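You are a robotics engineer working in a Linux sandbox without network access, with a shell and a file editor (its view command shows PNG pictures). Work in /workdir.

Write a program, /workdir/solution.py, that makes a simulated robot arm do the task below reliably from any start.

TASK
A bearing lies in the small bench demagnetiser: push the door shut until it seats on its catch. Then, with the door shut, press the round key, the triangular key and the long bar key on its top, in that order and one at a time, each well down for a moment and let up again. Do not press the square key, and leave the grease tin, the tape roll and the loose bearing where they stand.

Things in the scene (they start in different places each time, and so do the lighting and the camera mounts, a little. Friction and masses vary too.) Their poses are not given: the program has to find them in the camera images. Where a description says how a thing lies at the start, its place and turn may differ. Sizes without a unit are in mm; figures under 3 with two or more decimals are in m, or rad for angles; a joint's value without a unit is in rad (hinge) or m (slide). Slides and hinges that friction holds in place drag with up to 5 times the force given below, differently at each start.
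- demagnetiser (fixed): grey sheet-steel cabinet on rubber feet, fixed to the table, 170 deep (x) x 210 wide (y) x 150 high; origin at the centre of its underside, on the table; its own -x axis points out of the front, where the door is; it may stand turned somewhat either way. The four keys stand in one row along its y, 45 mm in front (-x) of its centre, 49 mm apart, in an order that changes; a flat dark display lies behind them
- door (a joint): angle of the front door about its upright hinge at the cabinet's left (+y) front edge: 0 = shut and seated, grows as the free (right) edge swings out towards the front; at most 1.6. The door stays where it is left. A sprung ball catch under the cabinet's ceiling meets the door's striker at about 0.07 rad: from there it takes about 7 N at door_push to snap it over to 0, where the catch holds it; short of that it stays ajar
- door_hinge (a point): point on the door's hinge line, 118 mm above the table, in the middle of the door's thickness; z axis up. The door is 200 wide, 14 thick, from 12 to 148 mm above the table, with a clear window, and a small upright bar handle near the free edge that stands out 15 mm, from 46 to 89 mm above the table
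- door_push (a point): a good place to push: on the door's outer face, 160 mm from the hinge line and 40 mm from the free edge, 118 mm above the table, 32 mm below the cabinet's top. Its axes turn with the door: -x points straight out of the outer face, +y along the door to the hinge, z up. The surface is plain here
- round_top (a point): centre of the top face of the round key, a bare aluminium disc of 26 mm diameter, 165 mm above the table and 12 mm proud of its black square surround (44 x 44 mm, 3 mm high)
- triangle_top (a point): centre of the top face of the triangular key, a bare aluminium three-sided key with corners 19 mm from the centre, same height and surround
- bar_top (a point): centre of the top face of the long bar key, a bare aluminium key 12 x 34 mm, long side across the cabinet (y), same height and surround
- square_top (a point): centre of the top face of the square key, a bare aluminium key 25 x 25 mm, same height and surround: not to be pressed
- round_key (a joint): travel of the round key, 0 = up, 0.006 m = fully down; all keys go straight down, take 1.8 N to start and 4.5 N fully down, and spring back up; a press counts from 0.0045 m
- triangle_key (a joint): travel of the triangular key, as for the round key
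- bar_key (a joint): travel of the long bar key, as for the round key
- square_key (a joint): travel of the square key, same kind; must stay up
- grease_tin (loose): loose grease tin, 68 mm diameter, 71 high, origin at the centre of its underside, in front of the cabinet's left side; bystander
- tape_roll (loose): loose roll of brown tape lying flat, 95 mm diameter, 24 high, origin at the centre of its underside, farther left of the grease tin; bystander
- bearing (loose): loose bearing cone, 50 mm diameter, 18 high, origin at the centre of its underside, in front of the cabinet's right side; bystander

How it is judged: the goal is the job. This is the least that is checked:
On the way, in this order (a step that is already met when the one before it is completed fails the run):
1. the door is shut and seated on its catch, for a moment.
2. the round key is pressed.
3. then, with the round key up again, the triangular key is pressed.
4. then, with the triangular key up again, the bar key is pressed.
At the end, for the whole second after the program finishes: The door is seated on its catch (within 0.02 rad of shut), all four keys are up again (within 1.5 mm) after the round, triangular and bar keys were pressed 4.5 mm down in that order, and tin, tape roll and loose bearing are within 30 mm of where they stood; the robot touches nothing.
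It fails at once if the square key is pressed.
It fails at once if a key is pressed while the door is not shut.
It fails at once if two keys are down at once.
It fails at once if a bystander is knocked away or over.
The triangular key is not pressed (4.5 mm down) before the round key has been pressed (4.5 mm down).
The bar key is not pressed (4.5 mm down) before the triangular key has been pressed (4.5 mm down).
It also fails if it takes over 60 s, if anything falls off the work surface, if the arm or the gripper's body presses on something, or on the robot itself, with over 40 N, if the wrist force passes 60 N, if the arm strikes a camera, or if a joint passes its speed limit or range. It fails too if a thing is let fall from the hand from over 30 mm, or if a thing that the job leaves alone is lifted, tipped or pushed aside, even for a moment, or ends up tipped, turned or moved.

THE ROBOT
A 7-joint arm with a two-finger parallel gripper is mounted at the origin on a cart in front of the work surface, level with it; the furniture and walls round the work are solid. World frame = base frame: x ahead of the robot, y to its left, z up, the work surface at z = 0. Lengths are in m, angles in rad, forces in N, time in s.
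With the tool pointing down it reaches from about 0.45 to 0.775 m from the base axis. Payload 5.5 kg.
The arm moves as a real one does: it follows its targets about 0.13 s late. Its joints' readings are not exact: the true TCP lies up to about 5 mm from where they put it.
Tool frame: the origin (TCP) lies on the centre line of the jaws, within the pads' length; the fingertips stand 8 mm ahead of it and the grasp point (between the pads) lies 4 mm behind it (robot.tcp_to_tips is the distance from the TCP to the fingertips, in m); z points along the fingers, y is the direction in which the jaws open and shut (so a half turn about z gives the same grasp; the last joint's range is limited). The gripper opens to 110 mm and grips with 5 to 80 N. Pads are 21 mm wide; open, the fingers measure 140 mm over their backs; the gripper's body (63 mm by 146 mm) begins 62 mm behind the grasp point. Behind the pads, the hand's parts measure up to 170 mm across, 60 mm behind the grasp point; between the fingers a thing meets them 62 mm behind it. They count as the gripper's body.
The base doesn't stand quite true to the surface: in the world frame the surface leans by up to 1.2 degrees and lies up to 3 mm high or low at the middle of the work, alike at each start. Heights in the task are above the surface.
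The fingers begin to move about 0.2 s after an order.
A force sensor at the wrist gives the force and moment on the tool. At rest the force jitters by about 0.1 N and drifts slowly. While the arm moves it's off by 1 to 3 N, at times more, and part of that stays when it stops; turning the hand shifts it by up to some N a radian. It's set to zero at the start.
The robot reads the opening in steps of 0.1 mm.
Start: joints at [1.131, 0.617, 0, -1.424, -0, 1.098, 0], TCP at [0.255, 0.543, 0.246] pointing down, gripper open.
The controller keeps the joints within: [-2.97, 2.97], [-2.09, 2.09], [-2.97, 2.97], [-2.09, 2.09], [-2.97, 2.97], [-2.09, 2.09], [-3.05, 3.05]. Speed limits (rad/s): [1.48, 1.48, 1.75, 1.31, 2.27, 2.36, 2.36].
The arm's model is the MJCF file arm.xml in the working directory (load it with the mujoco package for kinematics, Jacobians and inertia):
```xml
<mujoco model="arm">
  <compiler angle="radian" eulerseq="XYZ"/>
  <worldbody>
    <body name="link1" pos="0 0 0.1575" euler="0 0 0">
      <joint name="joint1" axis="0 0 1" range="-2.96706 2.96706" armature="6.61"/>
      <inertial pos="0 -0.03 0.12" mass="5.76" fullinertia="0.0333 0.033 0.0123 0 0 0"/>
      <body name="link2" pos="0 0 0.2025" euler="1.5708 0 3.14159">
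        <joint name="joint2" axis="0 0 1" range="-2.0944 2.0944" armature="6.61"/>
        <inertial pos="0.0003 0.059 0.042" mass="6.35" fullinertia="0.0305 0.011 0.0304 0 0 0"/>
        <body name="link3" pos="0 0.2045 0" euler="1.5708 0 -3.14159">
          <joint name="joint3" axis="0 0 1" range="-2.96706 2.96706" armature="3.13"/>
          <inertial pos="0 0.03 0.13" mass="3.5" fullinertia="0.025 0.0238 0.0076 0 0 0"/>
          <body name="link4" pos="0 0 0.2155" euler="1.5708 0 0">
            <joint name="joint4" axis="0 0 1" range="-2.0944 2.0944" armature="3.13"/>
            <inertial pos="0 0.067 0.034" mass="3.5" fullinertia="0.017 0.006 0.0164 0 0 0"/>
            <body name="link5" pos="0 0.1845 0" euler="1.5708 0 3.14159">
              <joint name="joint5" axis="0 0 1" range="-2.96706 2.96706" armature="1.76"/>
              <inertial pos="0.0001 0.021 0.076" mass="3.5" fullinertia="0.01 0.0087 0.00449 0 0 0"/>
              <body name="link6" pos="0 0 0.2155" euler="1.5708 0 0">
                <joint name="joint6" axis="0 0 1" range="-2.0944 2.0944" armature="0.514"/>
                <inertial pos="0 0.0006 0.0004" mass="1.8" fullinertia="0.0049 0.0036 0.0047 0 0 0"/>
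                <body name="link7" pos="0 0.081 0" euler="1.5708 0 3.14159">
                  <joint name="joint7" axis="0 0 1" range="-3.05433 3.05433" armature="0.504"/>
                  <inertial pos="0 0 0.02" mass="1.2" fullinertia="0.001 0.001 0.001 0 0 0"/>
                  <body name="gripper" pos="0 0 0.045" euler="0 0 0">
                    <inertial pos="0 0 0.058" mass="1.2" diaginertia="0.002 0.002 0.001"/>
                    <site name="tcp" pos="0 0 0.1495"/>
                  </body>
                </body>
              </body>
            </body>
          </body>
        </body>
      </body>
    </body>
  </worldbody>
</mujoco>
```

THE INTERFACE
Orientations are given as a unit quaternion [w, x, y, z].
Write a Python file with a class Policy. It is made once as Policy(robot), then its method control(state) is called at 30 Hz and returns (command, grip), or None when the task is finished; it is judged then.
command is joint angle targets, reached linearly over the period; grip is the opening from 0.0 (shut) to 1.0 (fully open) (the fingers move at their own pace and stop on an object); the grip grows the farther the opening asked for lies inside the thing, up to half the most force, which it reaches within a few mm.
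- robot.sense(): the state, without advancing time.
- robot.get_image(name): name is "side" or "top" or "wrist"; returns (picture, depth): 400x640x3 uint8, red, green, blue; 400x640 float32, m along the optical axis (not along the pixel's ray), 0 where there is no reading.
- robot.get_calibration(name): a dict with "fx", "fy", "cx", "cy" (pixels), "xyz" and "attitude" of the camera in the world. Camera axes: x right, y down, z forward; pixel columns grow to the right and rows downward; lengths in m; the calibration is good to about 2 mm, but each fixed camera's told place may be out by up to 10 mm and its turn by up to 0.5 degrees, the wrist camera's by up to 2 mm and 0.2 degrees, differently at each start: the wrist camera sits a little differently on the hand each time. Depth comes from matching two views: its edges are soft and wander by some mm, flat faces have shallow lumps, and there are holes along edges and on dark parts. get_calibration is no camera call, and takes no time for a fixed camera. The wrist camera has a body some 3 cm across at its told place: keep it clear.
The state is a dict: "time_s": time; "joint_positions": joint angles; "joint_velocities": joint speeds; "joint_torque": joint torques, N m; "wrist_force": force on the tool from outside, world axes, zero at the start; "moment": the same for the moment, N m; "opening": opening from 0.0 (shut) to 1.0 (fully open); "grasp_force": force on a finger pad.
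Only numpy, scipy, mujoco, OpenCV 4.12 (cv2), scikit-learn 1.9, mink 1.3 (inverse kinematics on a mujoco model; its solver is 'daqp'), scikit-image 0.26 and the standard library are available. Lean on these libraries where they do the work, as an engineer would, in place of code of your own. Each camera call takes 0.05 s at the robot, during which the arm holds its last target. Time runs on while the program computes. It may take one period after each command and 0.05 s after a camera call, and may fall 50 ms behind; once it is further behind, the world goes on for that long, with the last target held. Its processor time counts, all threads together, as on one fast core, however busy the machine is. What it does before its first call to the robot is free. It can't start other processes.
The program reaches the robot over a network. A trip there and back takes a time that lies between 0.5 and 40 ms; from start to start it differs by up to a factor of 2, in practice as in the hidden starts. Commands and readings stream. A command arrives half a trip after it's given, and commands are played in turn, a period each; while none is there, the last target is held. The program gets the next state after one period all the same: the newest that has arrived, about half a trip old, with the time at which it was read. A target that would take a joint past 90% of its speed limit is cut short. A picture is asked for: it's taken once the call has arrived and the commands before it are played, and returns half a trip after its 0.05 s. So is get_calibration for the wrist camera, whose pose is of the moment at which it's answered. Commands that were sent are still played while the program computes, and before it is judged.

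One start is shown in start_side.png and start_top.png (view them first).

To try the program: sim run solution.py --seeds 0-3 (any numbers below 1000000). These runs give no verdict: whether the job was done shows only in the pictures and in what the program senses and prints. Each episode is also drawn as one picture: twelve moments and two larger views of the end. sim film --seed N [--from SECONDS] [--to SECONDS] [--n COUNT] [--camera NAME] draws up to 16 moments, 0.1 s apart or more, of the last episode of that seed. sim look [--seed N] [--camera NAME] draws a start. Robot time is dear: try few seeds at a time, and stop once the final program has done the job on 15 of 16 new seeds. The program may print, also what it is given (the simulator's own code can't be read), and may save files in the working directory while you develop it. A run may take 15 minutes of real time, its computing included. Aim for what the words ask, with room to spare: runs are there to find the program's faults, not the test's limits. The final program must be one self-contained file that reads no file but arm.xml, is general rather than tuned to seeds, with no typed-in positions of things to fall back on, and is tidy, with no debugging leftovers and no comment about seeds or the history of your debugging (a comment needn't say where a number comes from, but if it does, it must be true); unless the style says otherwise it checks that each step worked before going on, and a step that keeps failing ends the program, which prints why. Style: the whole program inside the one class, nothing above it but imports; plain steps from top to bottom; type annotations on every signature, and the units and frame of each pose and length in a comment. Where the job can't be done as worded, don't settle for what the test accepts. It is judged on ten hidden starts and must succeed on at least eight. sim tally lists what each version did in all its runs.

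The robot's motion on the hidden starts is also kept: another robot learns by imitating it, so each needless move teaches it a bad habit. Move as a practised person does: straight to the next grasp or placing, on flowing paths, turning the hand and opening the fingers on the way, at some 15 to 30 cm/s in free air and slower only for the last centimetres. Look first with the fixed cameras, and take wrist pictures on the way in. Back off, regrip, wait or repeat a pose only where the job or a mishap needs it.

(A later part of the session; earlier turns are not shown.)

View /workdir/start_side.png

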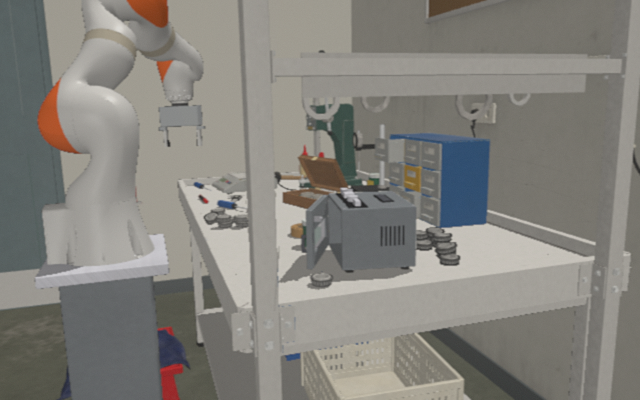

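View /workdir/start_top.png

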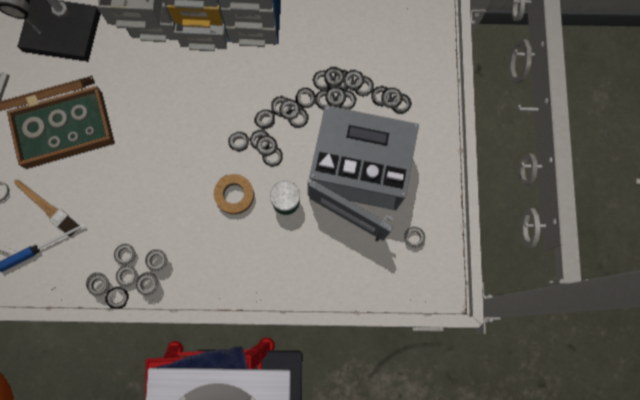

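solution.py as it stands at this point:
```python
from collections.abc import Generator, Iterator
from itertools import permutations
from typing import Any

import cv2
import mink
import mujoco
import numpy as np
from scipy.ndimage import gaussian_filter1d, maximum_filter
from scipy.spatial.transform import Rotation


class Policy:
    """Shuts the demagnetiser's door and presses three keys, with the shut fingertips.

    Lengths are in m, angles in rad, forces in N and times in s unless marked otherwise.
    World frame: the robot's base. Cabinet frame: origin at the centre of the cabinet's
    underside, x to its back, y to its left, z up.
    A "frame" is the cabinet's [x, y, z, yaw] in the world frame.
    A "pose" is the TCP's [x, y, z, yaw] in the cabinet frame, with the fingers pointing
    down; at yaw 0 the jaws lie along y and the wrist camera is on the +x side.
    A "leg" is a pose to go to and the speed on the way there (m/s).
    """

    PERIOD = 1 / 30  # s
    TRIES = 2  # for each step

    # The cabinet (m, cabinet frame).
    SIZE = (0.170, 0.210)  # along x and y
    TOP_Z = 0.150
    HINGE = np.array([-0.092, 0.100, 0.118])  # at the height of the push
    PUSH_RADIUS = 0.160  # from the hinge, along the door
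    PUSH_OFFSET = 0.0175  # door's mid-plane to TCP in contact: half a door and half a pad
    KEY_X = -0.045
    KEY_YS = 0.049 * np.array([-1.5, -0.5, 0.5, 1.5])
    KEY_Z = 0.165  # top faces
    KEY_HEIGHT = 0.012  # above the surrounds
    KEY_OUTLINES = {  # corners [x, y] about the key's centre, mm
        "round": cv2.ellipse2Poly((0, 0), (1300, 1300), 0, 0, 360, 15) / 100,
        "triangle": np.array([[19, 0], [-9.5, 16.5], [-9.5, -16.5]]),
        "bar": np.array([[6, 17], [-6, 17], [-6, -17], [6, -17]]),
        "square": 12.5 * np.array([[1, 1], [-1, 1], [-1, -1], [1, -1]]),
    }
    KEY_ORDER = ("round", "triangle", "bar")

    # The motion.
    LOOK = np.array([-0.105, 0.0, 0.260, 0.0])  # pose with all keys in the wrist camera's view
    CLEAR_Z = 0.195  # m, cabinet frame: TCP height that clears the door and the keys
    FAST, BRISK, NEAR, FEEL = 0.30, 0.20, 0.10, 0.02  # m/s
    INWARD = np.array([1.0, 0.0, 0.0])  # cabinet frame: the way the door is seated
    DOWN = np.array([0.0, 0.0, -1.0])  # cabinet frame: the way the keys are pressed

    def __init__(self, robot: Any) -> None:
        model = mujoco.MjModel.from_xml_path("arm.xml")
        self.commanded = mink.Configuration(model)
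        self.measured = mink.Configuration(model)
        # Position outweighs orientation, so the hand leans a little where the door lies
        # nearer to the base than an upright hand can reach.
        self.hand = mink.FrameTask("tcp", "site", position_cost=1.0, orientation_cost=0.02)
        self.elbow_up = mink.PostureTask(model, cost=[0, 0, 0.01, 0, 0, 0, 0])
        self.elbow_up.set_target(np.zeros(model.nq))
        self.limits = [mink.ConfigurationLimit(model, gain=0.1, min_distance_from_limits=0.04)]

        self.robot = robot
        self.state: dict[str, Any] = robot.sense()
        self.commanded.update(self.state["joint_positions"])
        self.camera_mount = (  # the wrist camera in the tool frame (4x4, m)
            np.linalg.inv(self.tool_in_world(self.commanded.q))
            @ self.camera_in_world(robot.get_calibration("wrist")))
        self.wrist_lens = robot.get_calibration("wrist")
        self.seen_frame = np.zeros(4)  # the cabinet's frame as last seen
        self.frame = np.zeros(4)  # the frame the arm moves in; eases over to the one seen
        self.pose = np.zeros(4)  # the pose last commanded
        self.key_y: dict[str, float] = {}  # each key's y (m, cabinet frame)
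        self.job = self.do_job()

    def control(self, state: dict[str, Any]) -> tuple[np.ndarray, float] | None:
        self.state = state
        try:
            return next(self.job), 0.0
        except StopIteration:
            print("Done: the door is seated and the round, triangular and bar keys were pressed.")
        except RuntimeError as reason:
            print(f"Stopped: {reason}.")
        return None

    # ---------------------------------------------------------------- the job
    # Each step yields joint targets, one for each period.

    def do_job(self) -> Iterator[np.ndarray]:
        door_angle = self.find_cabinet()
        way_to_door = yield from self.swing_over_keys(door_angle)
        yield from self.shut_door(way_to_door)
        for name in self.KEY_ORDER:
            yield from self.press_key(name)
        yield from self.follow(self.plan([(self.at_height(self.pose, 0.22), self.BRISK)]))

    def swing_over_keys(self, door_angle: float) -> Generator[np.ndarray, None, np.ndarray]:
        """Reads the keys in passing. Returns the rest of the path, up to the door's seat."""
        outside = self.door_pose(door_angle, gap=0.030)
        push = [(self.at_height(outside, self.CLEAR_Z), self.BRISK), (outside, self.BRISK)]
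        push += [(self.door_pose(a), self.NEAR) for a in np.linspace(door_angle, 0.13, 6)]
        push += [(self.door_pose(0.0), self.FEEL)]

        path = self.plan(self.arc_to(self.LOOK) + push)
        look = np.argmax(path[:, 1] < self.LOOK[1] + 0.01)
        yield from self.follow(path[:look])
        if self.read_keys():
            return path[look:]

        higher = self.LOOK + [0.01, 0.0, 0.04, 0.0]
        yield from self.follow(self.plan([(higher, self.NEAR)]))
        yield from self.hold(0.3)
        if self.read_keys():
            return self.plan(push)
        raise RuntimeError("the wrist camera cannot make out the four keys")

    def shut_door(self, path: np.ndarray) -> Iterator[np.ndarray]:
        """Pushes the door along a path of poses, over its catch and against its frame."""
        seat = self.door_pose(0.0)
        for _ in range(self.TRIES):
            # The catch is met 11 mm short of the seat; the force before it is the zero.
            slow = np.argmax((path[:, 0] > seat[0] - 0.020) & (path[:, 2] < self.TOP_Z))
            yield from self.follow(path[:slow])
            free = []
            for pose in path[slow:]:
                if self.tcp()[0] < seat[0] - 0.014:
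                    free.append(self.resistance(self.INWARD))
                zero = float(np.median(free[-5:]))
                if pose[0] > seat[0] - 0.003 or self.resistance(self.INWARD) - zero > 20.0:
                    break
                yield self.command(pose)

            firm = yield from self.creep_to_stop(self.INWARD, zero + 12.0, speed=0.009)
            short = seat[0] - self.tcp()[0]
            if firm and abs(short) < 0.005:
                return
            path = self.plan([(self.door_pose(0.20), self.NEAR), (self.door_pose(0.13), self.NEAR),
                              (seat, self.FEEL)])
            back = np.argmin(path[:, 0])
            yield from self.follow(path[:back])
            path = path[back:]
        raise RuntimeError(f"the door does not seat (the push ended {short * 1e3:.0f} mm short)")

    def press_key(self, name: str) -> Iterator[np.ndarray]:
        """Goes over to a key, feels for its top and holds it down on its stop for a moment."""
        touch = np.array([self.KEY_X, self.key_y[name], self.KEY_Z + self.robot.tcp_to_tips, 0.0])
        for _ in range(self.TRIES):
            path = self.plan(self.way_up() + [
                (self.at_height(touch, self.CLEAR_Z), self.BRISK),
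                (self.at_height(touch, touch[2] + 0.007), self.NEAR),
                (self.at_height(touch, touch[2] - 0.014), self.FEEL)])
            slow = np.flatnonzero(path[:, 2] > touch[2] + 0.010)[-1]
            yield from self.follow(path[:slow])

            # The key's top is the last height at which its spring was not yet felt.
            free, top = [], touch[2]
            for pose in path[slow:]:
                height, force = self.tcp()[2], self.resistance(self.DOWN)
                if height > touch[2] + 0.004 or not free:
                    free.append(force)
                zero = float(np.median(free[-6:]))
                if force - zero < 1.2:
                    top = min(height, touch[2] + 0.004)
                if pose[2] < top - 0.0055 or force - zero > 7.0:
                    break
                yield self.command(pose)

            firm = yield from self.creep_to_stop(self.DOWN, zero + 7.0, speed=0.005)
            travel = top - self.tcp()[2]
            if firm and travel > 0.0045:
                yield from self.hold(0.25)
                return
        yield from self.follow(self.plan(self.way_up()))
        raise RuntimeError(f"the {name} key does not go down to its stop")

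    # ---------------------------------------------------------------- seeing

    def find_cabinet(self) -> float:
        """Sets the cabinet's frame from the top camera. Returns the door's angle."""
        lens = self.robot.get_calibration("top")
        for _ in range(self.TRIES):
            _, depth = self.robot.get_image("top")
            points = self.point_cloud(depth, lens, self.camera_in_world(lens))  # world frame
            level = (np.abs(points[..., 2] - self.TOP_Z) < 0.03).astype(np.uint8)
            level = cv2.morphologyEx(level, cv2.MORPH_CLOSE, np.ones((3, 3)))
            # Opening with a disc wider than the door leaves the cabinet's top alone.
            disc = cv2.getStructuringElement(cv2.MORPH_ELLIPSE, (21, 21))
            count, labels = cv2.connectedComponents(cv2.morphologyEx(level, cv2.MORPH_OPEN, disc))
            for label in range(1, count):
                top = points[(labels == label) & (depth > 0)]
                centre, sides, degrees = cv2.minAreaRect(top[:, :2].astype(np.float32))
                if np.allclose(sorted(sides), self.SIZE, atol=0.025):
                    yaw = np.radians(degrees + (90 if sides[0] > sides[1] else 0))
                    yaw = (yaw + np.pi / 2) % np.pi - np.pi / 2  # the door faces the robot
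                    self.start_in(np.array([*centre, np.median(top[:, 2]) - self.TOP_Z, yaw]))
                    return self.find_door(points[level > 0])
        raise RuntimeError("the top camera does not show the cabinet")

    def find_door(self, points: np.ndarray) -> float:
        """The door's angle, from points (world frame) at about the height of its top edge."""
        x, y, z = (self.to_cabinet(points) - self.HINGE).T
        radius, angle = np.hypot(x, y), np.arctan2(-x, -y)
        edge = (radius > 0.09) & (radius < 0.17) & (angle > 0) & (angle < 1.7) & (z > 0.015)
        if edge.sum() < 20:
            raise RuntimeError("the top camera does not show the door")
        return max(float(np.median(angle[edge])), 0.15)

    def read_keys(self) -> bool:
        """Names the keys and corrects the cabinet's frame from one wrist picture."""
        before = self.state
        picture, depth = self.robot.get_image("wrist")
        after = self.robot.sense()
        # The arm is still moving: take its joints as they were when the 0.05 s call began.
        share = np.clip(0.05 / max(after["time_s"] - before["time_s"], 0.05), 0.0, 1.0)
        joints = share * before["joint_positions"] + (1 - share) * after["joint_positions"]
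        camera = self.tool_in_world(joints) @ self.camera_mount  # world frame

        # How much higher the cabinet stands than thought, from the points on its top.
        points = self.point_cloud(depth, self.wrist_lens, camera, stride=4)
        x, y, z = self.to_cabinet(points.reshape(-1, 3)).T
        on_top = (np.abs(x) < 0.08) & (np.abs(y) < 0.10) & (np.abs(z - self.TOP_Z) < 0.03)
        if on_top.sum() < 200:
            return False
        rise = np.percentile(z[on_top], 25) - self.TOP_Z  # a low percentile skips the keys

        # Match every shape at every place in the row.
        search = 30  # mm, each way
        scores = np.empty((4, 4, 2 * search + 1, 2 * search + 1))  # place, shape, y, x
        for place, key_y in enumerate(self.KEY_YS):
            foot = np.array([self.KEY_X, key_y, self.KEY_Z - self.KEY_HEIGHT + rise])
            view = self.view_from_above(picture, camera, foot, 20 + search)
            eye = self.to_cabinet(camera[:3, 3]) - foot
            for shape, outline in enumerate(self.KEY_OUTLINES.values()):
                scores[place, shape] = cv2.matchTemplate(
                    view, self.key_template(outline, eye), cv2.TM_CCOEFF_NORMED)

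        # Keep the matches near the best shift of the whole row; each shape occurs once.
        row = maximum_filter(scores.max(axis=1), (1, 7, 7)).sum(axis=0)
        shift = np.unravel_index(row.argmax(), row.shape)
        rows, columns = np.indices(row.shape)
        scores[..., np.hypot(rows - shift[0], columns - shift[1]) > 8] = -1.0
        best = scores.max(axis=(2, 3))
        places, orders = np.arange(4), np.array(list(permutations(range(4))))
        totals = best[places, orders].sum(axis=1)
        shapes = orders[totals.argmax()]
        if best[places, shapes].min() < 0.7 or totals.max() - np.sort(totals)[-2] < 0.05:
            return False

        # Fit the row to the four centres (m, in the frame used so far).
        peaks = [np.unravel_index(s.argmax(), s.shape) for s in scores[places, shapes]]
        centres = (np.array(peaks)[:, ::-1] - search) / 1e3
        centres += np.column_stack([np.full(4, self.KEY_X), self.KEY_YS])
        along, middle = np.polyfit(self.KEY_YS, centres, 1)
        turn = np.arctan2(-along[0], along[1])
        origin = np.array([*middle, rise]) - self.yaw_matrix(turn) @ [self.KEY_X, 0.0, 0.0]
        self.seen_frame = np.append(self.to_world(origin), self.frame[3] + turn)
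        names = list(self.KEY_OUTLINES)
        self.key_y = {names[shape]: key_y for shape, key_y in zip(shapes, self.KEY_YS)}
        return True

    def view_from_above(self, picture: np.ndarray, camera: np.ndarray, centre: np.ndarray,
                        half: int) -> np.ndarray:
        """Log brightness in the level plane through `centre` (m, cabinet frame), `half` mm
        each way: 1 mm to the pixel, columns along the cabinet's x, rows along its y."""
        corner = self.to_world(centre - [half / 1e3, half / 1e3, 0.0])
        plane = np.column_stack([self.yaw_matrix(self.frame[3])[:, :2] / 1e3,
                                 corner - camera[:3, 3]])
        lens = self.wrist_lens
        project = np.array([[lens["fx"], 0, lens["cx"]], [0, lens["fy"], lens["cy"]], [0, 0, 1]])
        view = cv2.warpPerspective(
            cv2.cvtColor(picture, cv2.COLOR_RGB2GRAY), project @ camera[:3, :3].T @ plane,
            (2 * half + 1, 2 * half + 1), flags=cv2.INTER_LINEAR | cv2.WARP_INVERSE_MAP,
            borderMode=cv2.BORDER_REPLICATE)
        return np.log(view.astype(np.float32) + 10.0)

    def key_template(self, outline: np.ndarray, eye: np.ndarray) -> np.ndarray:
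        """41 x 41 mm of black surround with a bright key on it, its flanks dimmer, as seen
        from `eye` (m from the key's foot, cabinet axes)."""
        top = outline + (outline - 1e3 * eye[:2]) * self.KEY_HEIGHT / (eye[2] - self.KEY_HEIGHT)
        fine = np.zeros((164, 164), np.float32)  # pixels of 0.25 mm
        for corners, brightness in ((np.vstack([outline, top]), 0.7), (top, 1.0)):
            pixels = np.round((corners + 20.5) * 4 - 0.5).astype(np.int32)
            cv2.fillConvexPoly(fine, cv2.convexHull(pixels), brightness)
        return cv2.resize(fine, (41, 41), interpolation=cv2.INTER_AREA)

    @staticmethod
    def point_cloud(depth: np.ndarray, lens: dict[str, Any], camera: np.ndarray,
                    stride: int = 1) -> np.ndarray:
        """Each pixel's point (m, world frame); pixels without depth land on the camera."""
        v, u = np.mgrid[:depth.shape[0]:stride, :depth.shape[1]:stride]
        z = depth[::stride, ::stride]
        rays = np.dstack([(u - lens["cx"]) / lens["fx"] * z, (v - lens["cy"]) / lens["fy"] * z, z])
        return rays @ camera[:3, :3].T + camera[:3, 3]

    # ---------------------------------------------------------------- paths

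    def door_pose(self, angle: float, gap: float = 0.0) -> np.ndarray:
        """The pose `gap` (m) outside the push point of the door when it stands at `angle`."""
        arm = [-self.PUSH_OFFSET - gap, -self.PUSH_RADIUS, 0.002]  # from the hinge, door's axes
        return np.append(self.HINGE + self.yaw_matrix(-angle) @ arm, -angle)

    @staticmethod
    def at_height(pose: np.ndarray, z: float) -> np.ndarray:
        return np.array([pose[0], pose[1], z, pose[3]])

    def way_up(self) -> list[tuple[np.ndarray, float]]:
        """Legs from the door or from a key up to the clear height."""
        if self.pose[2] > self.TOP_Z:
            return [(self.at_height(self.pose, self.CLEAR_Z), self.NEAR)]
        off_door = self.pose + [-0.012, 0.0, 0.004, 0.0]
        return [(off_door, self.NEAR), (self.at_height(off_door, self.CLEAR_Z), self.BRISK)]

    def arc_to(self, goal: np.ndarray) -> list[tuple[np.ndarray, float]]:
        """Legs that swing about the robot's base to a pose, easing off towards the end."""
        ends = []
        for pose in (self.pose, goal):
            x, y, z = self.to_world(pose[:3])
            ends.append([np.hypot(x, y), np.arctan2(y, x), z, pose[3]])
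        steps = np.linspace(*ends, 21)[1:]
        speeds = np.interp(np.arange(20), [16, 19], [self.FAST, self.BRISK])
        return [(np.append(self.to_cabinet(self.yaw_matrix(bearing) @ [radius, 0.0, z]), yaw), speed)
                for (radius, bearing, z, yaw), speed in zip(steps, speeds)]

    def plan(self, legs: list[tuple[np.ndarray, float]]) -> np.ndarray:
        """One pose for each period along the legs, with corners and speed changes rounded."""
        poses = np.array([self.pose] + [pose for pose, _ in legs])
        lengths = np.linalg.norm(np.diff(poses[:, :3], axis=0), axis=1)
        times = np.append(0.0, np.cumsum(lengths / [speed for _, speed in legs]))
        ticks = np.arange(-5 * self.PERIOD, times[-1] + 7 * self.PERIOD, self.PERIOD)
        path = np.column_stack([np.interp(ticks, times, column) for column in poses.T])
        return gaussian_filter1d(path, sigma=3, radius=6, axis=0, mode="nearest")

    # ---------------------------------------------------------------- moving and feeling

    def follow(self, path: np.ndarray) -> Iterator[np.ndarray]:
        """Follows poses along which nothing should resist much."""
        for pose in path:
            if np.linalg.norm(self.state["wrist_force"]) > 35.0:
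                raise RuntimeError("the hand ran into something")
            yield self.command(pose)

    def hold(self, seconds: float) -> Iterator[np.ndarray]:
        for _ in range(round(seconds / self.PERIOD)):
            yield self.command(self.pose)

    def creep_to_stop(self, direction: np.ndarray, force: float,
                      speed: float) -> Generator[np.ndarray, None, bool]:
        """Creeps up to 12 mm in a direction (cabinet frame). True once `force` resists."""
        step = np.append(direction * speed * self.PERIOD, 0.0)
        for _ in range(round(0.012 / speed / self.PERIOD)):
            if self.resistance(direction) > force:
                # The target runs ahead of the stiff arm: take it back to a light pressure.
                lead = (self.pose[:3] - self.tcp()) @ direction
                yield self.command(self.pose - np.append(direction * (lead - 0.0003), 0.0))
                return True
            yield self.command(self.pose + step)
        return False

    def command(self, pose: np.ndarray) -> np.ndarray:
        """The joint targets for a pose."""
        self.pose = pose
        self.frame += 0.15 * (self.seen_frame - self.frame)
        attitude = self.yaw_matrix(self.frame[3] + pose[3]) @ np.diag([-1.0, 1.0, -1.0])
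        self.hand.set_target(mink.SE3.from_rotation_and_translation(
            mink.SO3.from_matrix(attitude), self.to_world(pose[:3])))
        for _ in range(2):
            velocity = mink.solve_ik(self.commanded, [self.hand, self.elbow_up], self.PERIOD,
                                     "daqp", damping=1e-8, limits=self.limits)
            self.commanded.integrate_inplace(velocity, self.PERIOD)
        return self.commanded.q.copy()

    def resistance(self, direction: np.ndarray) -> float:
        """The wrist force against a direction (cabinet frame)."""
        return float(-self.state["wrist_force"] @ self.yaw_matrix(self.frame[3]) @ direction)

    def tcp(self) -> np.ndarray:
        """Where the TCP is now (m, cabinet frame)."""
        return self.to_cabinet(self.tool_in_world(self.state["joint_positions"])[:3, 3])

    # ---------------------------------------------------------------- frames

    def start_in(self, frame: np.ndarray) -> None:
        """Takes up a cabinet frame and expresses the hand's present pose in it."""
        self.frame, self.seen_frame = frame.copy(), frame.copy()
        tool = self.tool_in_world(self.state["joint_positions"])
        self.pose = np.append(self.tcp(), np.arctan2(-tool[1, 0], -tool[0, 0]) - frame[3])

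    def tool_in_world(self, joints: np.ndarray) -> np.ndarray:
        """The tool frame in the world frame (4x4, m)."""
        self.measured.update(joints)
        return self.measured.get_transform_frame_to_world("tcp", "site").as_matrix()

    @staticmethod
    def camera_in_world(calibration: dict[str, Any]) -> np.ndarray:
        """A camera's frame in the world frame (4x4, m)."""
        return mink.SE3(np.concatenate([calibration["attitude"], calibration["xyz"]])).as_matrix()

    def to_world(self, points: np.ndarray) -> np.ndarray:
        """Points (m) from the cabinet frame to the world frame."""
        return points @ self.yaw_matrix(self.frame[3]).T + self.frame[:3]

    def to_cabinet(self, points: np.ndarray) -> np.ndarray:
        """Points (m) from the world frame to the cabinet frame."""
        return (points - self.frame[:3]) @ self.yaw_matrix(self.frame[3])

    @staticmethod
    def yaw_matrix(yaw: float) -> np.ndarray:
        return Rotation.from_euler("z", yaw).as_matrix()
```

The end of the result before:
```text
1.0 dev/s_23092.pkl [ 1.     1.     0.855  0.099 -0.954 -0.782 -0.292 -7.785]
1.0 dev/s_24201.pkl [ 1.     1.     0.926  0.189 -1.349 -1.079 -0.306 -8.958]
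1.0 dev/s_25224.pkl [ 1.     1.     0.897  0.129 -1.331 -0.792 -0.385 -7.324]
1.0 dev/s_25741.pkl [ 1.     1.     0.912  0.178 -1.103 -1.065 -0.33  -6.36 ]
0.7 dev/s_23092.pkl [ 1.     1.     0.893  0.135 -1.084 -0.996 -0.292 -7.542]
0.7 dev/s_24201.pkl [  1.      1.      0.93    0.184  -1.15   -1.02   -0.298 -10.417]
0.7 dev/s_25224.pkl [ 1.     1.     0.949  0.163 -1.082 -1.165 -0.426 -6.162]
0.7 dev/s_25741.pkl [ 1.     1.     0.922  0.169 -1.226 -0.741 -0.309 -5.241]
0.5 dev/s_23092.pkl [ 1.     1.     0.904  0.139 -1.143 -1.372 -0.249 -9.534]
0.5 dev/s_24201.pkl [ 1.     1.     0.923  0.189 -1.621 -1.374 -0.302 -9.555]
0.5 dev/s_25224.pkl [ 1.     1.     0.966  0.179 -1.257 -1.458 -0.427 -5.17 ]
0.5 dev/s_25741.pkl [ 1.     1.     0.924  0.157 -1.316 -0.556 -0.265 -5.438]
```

```bash
cd /workdir; python dev/mk.py; sim run dev/dbg.py --seeds 3,4,6,7 | tee dev/o.txt; python dev/pl.py $(grep -E '^ +[0-9]{5}$' dev/o.txt | head -4)
```

View /workdir/dev/a.png

View /workdir/dev/b.png

```text
seed 3: ran (16.81 s)
  peaks (forces smoothed over 0.04 s; joint_speed as a share of its limit): {'wrist_N': 22.83, 'joint_speed': 0.38}
  printed:
    door angle 0.355
    score [0.86 0.99 0.99 0.76] margin [0.24 0.12 0.11 0.13] tot 0.23 rise -0.0017
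    frame [ 0.5072 -0.319   0.005  -0.1642] [-0.0066  0.0094 -0.0017 -0.0122] ['bar', 'round', 'square', 'triangle'] scale 1.006
    door True short -2.0 zero 0.8 t 7.0833
    round True travel 6.7 off [ 0.1 -0.1 -6.3] zero -0.3 t 9.3833
    triangle True travel 6.4 off [ 0.1 -0.1 -7.6] zero -0.6 t 11.85
    bar True travel 6.8 off [ 0.1 -0.1 -5.5] zero -0.6 t 14.5167
    Done: the door is seated and the round, triangular and bar keys were pressed.
    25680
seed 4: ran (15.62 s)
  peaks (forces smoothed over 0.04 s; joint_speed as a share of its limit): {'wrist_N': 24.68, 'joint_speed': 0.41}
  printed:
    door angle 0.438
    score [0.95 0.98 0.97 0.98] margin [0.04 0.37 0.12 0.22] tot 0.16 rise 0.0085
    frame [ 0.5394 -0.2474 -0.0083 -0.5587] [0.006  0.0007 0.0085 0.0061] ['square', 'bar', 'round', 'triangle'] scale 1.008
    door True short -0.3 zero 2.5 t 6.5667
    round True travel 6.3 off [ 0.1 -0.1 -4.7] zero -0.6 t 8.8667
    triangle True travel 6.7 off [ 0.1 -0.1 -5.1] zero -0.2 t 11.0
    bar True travel 6.9 off [ 0.1 -0.1 -4.2] zero -0.2 t 13.3333
    Done: the door is seated and the round, triangular and bar keys were pressed.
    25525
seed 6: ran (16.21 s)
  peaks (forces smoothed over 0.04 s; joint_speed as a share of its limit): {'wrist_N': 20.19, 'joint_speed': 0.43}
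  printed:
    door angle 0.328
    score [0.97 0.98 0.99 0.99] margin [0.17 0.36 0.12 0.1 ] tot 0.22 rise -0.0024
    frame [ 0.6135 -0.301   0.0056 -0.3259] [-0.0074  0.0038 -0.0024 -0.0061] ['triangle', 'bar', 'round', 'square'] scale 1.008
    door True short -1.8 zero -1.8 t 6.875
    round True travel 6.6 off [ 0.1 -0.1 -6.4] zero -0.2 t 9.3083
    triangle True travel 6.7 off [ 0.1 -0.1 -5.2] zero -0.0 t 11.7083
    bar True travel 6.8 off [ 0.1 -0.1 -5.8] zero -0.5 t 13.9083
    Done: the door is seated and the round, triangular and bar keys were pressed.
    23693
seed 7: ran (16.77 s)
  peaks (forces smoothed over 0.04 s; joint_speed as a share of its limit): {'wrist_N': 21.03, 'joint_speed': 0.44}
  printed:
    door angle 0.428
    score [0.98 0.92 0.97 0.97] margin [0.32 0.2  0.09 0.12] tot 0.21 rise 0.0035
    frame [ 0.5653 -0.3399  0.0006 -0.423 ] [-0.0085  0.0043  0.0035  0.0202] ['bar', 'triangle', 'square', 'round'] scale 1.008
    door True short -1.4 zero 1.0 t 7.1417
    round True travel 6.5 off [ 0.1 -0.1 -7.7] zero -0.1 t 9.8417
    triangle True travel 6.8 off [ 0.1 -0.1 -6.4] zero -0.4 t 12.3417
    bar True travel 6.4 off [ 0.1 -0.1 -5.8] zero -0.9 t 14.475
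    Done: the door is seated and the round, triangular and bar keys were pressed.
    25255
seed 3 drawn, picture: /workdir/pics/film_20_3.png
seed 4 drawn, picture: /workdir/pics/film_20_4.png
seed 6 drawn, picture: /workdir/pics/film_20_6.png
seed 7 drawn, picture: /workdir/pics/film_20_7.png
4 run
25680 tilt 0.1691050810755302 pic 3.65 3.7167 [-0.08569054  0.01146014  0.26019186  0.00886066]
25525 tilt 5.51711362010645 pic 3.1417 3.2 [-0.11211401  0.02458541  0.25063901  0.00980204]
23693 tilt 0.16626421142005932 pic 3.5417 3.6083 [-0.0950794   0.0207959   0.26084951  0.01028124]
25255 tilt 0.171270417772906 pic 3.65 3.7083 [-0.0926797   0.02583992  0.25522557  0.00708026]
```

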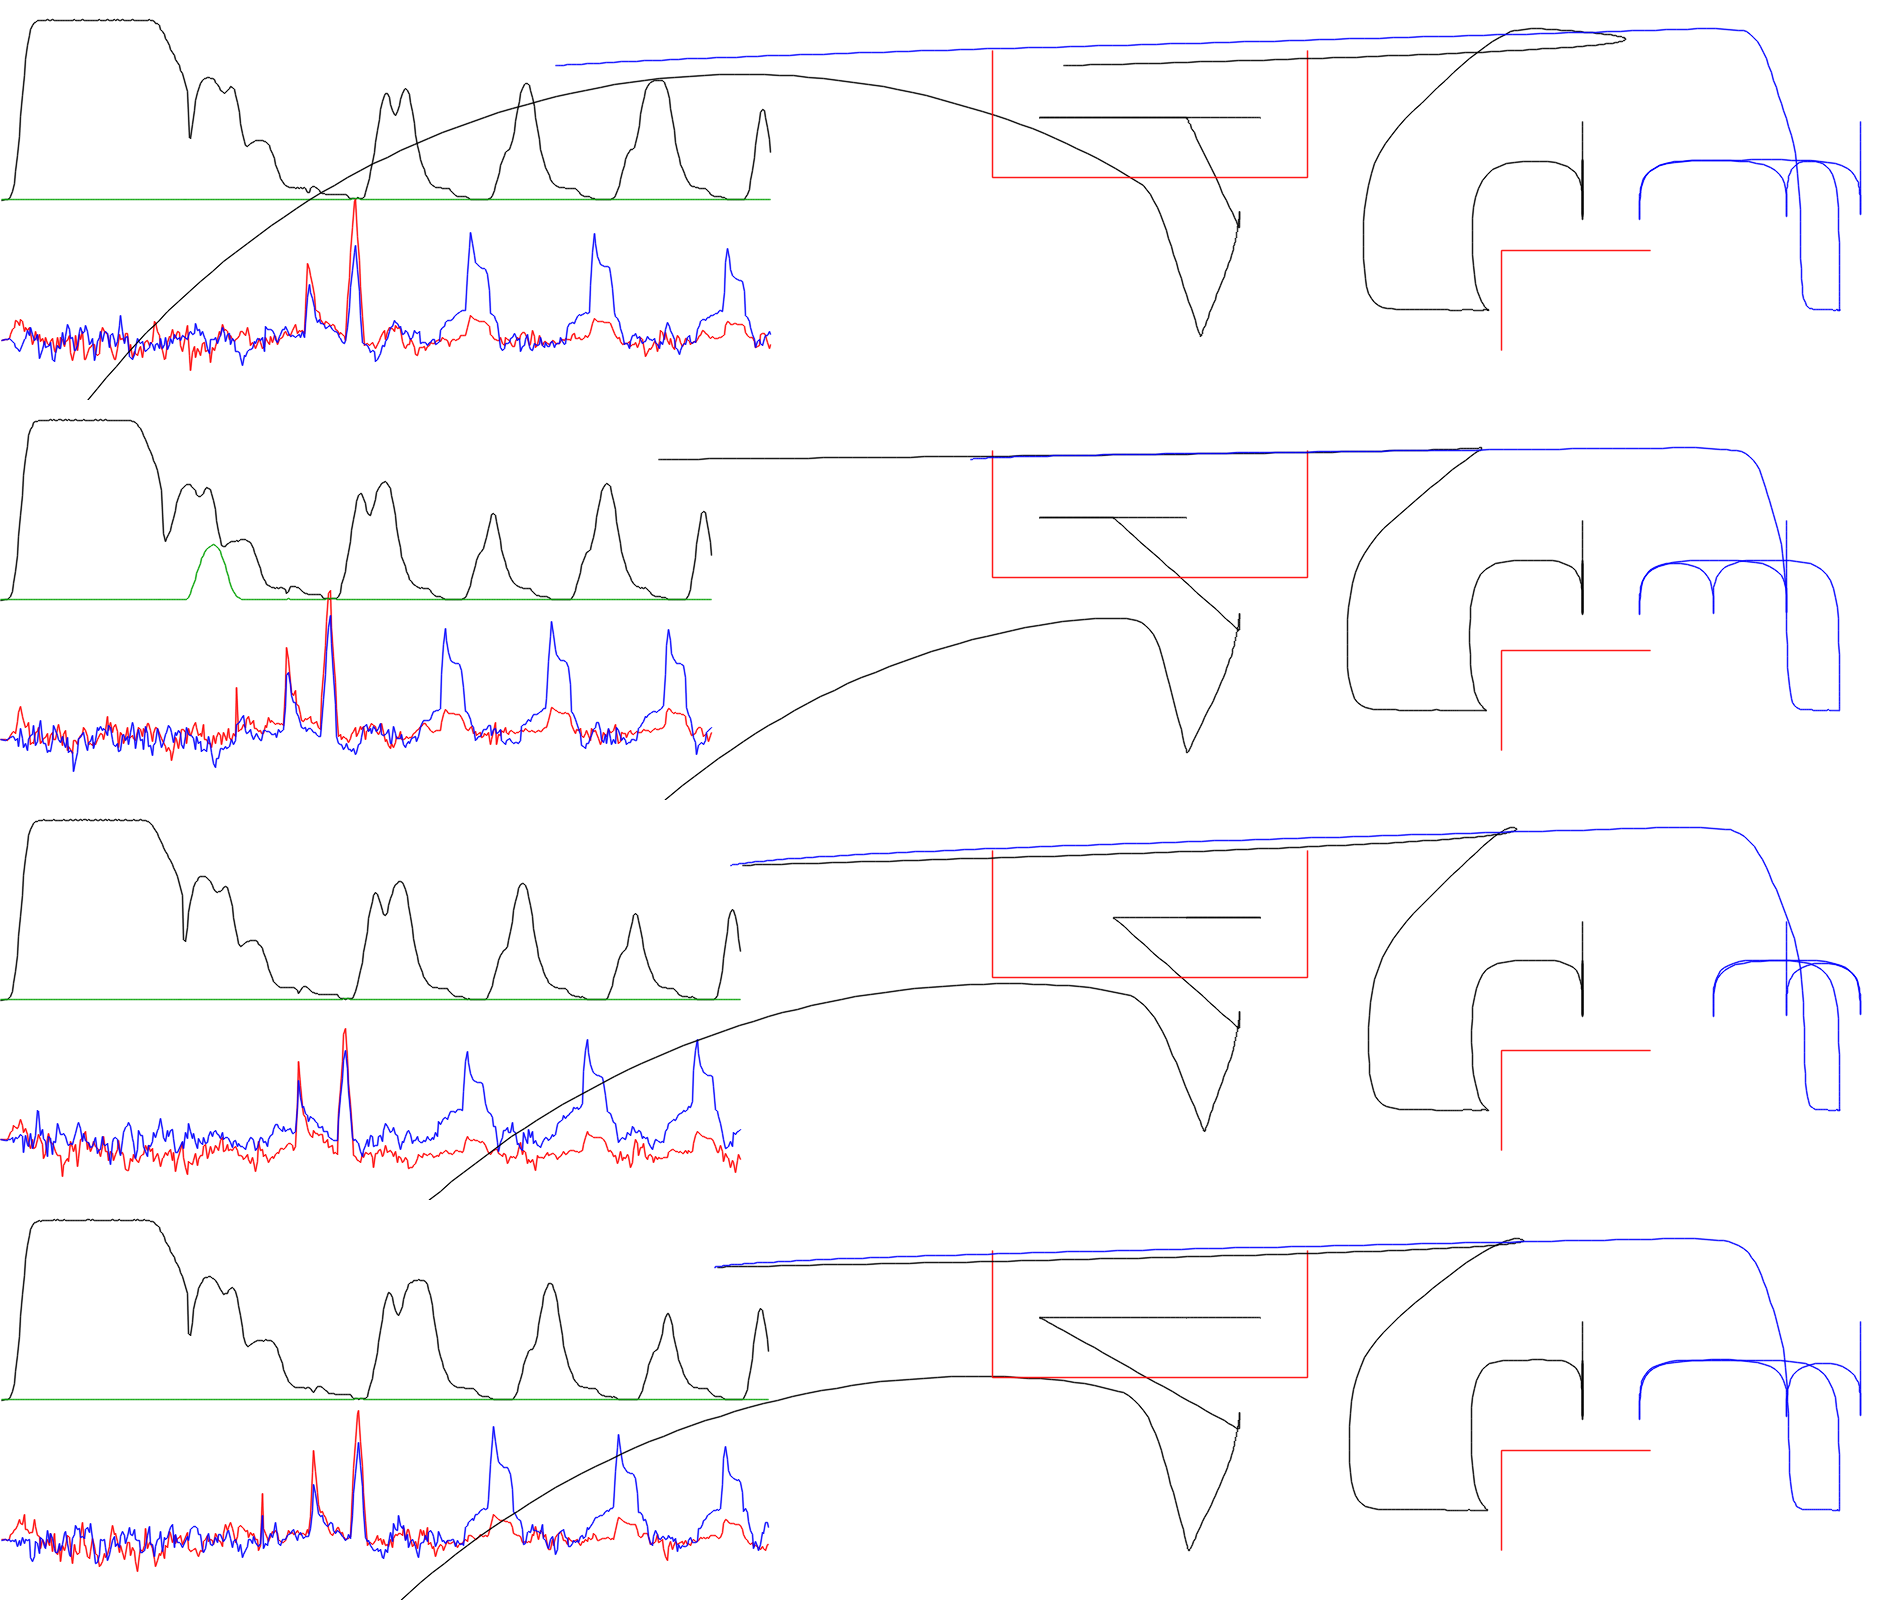

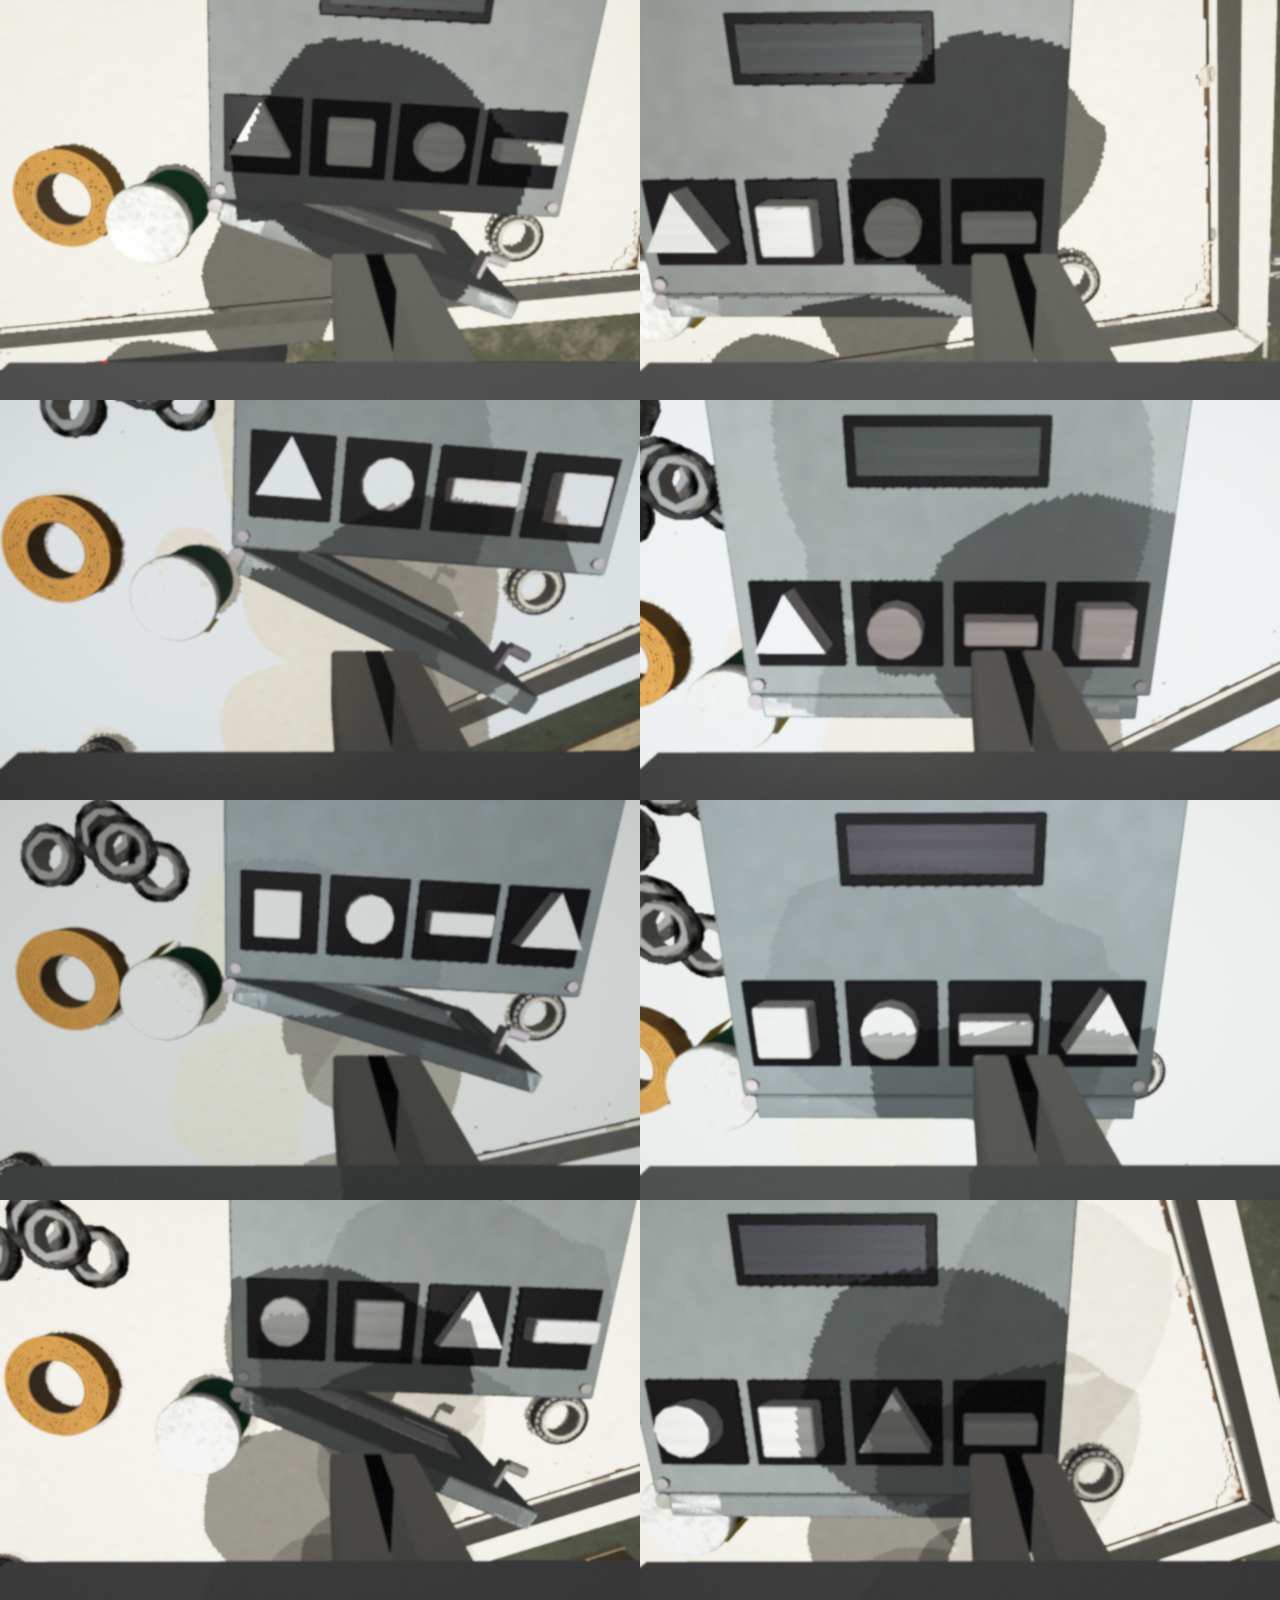

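```bash
cd /workdir; python - <<'E'
s=open('solution.py').read()
def rep(a,b):
    global s
    assert s.count(a)==1,a
    s=s.replace(a,b)
rep("0.0175  # door's mid-plane to TCP in contact: half a door and half a pad","0.016  # from the door's mid-plane to the TCP, with the fingers on the door")
rep("0.0, 0.260, 0.0]","0.0, 0.270, 0.0]")
rep(".min() < 0.7",".min() < 0.6")
rep("> 35.0","> 40.0")
rep('''        self.camera_mount = (  # the wrist camera in the tool frame (4x4, m)
            np.linalg.inv(self.tool_in_world(self.commanded.q))
            @ self.camera_in_world(robot.get_calibration("wrist")))
        self.wrist_lens = robot.get_calibration("wrist")
''','''        self.wrist_lens = robot.get_calibration("wrist")
        self.camera_mount = (  # the wrist camera in the tool frame (4x4, m)
            np.linalg.inv(self.tool_in_world(self.commanded.q))
            @ self.camera_in_world(self.wrist_lens))
''')
rep('''                return
            path = self.plan([(self.door_pose(0.20), self.NEAR), (self.door_pose(0.13), self.NEAR),
                              (seat, self.FEEL)])
            back = np.argmin(path[:, 0])
            yield from self.follow(path[:back])
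            path = path[back:]
''','''                return
            yield from self.follow(self.plan([(self.door_pose(0.20), self.NEAR)]))
            path = self.plan(self.push_from(0.20))
''')
rep('''        push += [(self.door_pose(a), self.NEAR) for a in np.linspace(door_angle, 0.13, 6)]
        push += [(self.door_pose(0.0), self.FEEL)]
''','''        push += self.push_from(door_angle)
''')
rep('''    @staticmethod
    def at_height(pose: np.ndarray, z: float) -> np.ndarray:
''','''    def push_from(self, angle: float) -> list[tuple[np.ndarray, float]]:
        """Legs that follow the door's swing from `angle` to its seat, slowly over the catch."""
        swing = [(self.door_pose(a), self.NEAR) for a in np.linspace(angle, 0.13, 6)]
        return swing + [(self.door_pose(0.0), self.FEEL)]

    @staticmethod
    def at_height(pose: np.ndarray, z: float) -> np.ndarray:
        """The pose moved to height `z` (m, cabinet frame)."""
''')
rep('''        """Goes over to a key, feels for its top and holds it down on its stop for a moment."""
''','''        """Goes over to a key, feels for its top and holds it down on its stop for a moment."""
        # The pose in which the fingertips just touch the key.
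''')
rep('''        yield from self.follow(self.plan([(self.at_height(self.pose, 0.22), self.BRISK)]))
''','''        away = self.at_height(self.pose, self.CLEAR_Z + 0.025)
        yield from self.follow(self.plan([(away, self.BRISK)]))
''')
open('solution.py','w').write(s)
E
python dev/mk.py; python - <<'E'
s=open('dev/dbg.py').read()
s=s.replace("        if self.read_keys():\n            return path[look:]","        if False:\n            return path[look:]").replace("if firm and abs(short) < 0.005","if _ and firm and abs(short) < 0.005").replace("if firm and travel >","if (_ or name!='round') and firm and travel >")
open('dev/fault.py','w').write(s)
E
sim run dev/fault.py --seeds 8; sed -n 70,160p solution.py; awk 'length>100' solution.py
```

```text
seed 8: ran (22.67 s)
  peaks (forces smoothed over 0.04 s; joint_speed as a share of its limit): {'wrist_N': 21.95, 'joint_speed': 0.41}
  printed:
    door angle 0.399
    score [0.98 0.97 0.86 0.98] margin [0.33 0.11 0.09 0.21] tot 0.19 rise 0.0007
    frame [ 0.637  -0.3173  0.0039 -0.0686] [-0.0082  0.0082  0.0007 -0.002 ] ['bar', 'round', 'square', 'triangle'] scale 1.006
    door True short -0.5 zero 3.0 t 8.6
    door True short -0.5 zero 1.7 t 11.1667
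    round True travel 6.5 off [ 0.1 -0.1 -6.7] zero -0.5 t 13.4667
    round True travel 6.5 off [ 0.1 -0.1 -6.7] zero -0.1 t 15.1667
    triangle True travel 6.4 off [ 0.1 -0.1 -8.2] zero -0.2 t 17.6667
    bar True travel 6.7 off [ 0.1 -0.1 -5.9] zero -0.4 t 20.3667
    Done: the door is seated and the round, triangular and bar keys were pressed.
    22971
seed 8 drawn, picture: /workdir/pics/film_21_8.png
1 run
            @ self.camera_in_world(self.wrist_lens))
        self.seen_frame = np.zeros(4)  # the cabinet's frame as last seen
        self.frame = np.zeros(4)  # the frame the arm moves in; eases over to the one seen
        self.pose = np.zeros(4)  # the pose last commanded
        self.key_y: dict[str, float] = {}  # each key's y (m, cabinet frame)
        self.job = self.do_job()

    def control(self, state: dict[str, Any]) -> tuple[np.ndarray, float] | None:
        self.state = state
        try:
            return next(self.job), 0.0
        except StopIteration:
            print("Done: the door is seated and the round, triangular and bar keys were pressed.")
        except RuntimeError as reason:
            print(f"Stopped: {reason}.")
        return None

    # ---------------------------------------------------------------- the job
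    # Each step yields joint targets, one for each period.

    def do_job(self) -> Iterator[np.ndarray]:
        door_angle = self.find_cabinet()
        way_to_door = yield from self.swing_over_keys(door_angle)
        yield from self.shut_door(way_to_door)
        for name in self.KEY_ORDER:
            yield from self.press_key(name)
        away = self.at_height(self.pose, self.CLEAR_Z + 0.025)
        yield from self.follow(self.plan([(away, self.BRISK)]))

    def swing_over_keys(self, door_angle: float) -> Generator[np.ndarray, None, np.ndarray]:
        """Reads the keys in passing. Returns the rest of the path, up to the door's seat."""
        outside = self.door_pose(door_angle, gap=0.030)
        push = [(self.at_height(outside, self.CLEAR_Z), self.BRISK), (outside, self.BRISK)]
        push += self.push_from(door_angle)

        path = self.plan(self.arc_to(self.LOOK) + push)
        look = np.argmax(path[:, 1] < self.LOOK[1] + 0.01)
        yield from self.follow(path[:look])
        if self.read_keys():
            return path[look:]

        higher = self.LOOK + [0.01, 0.0, 0.04, 0.0]
        yield from self.follow(self.plan([(higher, self.NEAR)]))
        yield from self.hold(0.3)
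        if self.read_keys():
            return self.plan(push)
        raise RuntimeError("the wrist camera cannot make out the four keys")

    def shut_door(self, path: np.ndarray) -> Iterator[np.ndarray]:
        """Pushes the door along a path of poses, over its catch and against its frame."""
        seat = self.door_pose(0.0)
        for _ in range(self.TRIES):
            # The catch is met 11 mm short of the seat; the force before it is the zero.
            slow = np.argmax((path[:, 0] > seat[0] - 0.020) & (path[:, 2] < self.TOP_Z))
            yield from self.follow(path[:slow])
            free = []
            for pose in path[slow:]:
                if self.tcp()[0] < seat[0] - 0.014:
                    free.append(self.resistance(self.INWARD))
                zero = float(np.median(free[-5:]))
                if pose[0] > seat[0] - 0.003 or self.resistance(self.INWARD) - zero > 20.0:
                    break
                yield self.command(pose)

            firm = yield from self.creep_to_stop(self.INWARD, zero + 12.0, speed=0.009)
            short = seat[0] - self.tcp()[0]
            if firm and abs(short) < 0.005:
                return
            yield from self.follow(self.plan([(self.door_pose(0.20), self.NEAR)]))
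            path = self.plan(self.push_from(0.20))
        raise RuntimeError(f"the door does not seat (the push ended {short * 1e3:.0f} mm short)")

    def press_key(self, name: str) -> Iterator[np.ndarray]:
        """Goes over to a key, feels for its top and holds it down on its stop for a moment."""
        # The pose in which the fingertips just touch the key.
        touch = np.array([self.KEY_X, self.key_y[name], self.KEY_Z + self.robot.tcp_to_tips, 0.0])
        for _ in range(self.TRIES):
            path = self.plan(self.way_up() + [
                (self.at_height(touch, self.CLEAR_Z), self.BRISK),
                (self.at_height(touch, touch[2] + 0.007), self.NEAR),
                (self.at_height(touch, touch[2] - 0.014), self.FEEL)])
            slow = np.flatnonzero(path[:, 2] > touch[2] + 0.010)[-1]
            yield from self.follow(path[:slow])

            # The key's top is the last height at which its spring was not yet felt.
            free, top = [], touch[2]
            for pose in path[slow:]:
                height, force = self.tcp()[2], self.resistance(self.DOWN)
                if height > touch[2] + 0.004 or not free:
                    free.append(force)
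                zero = float(np.median(free[-6:]))
        return [(np.append(self.to_cabinet(self.yaw_matrix(bearing) @ [radius, 0.0, z]), yaw), speed)
```

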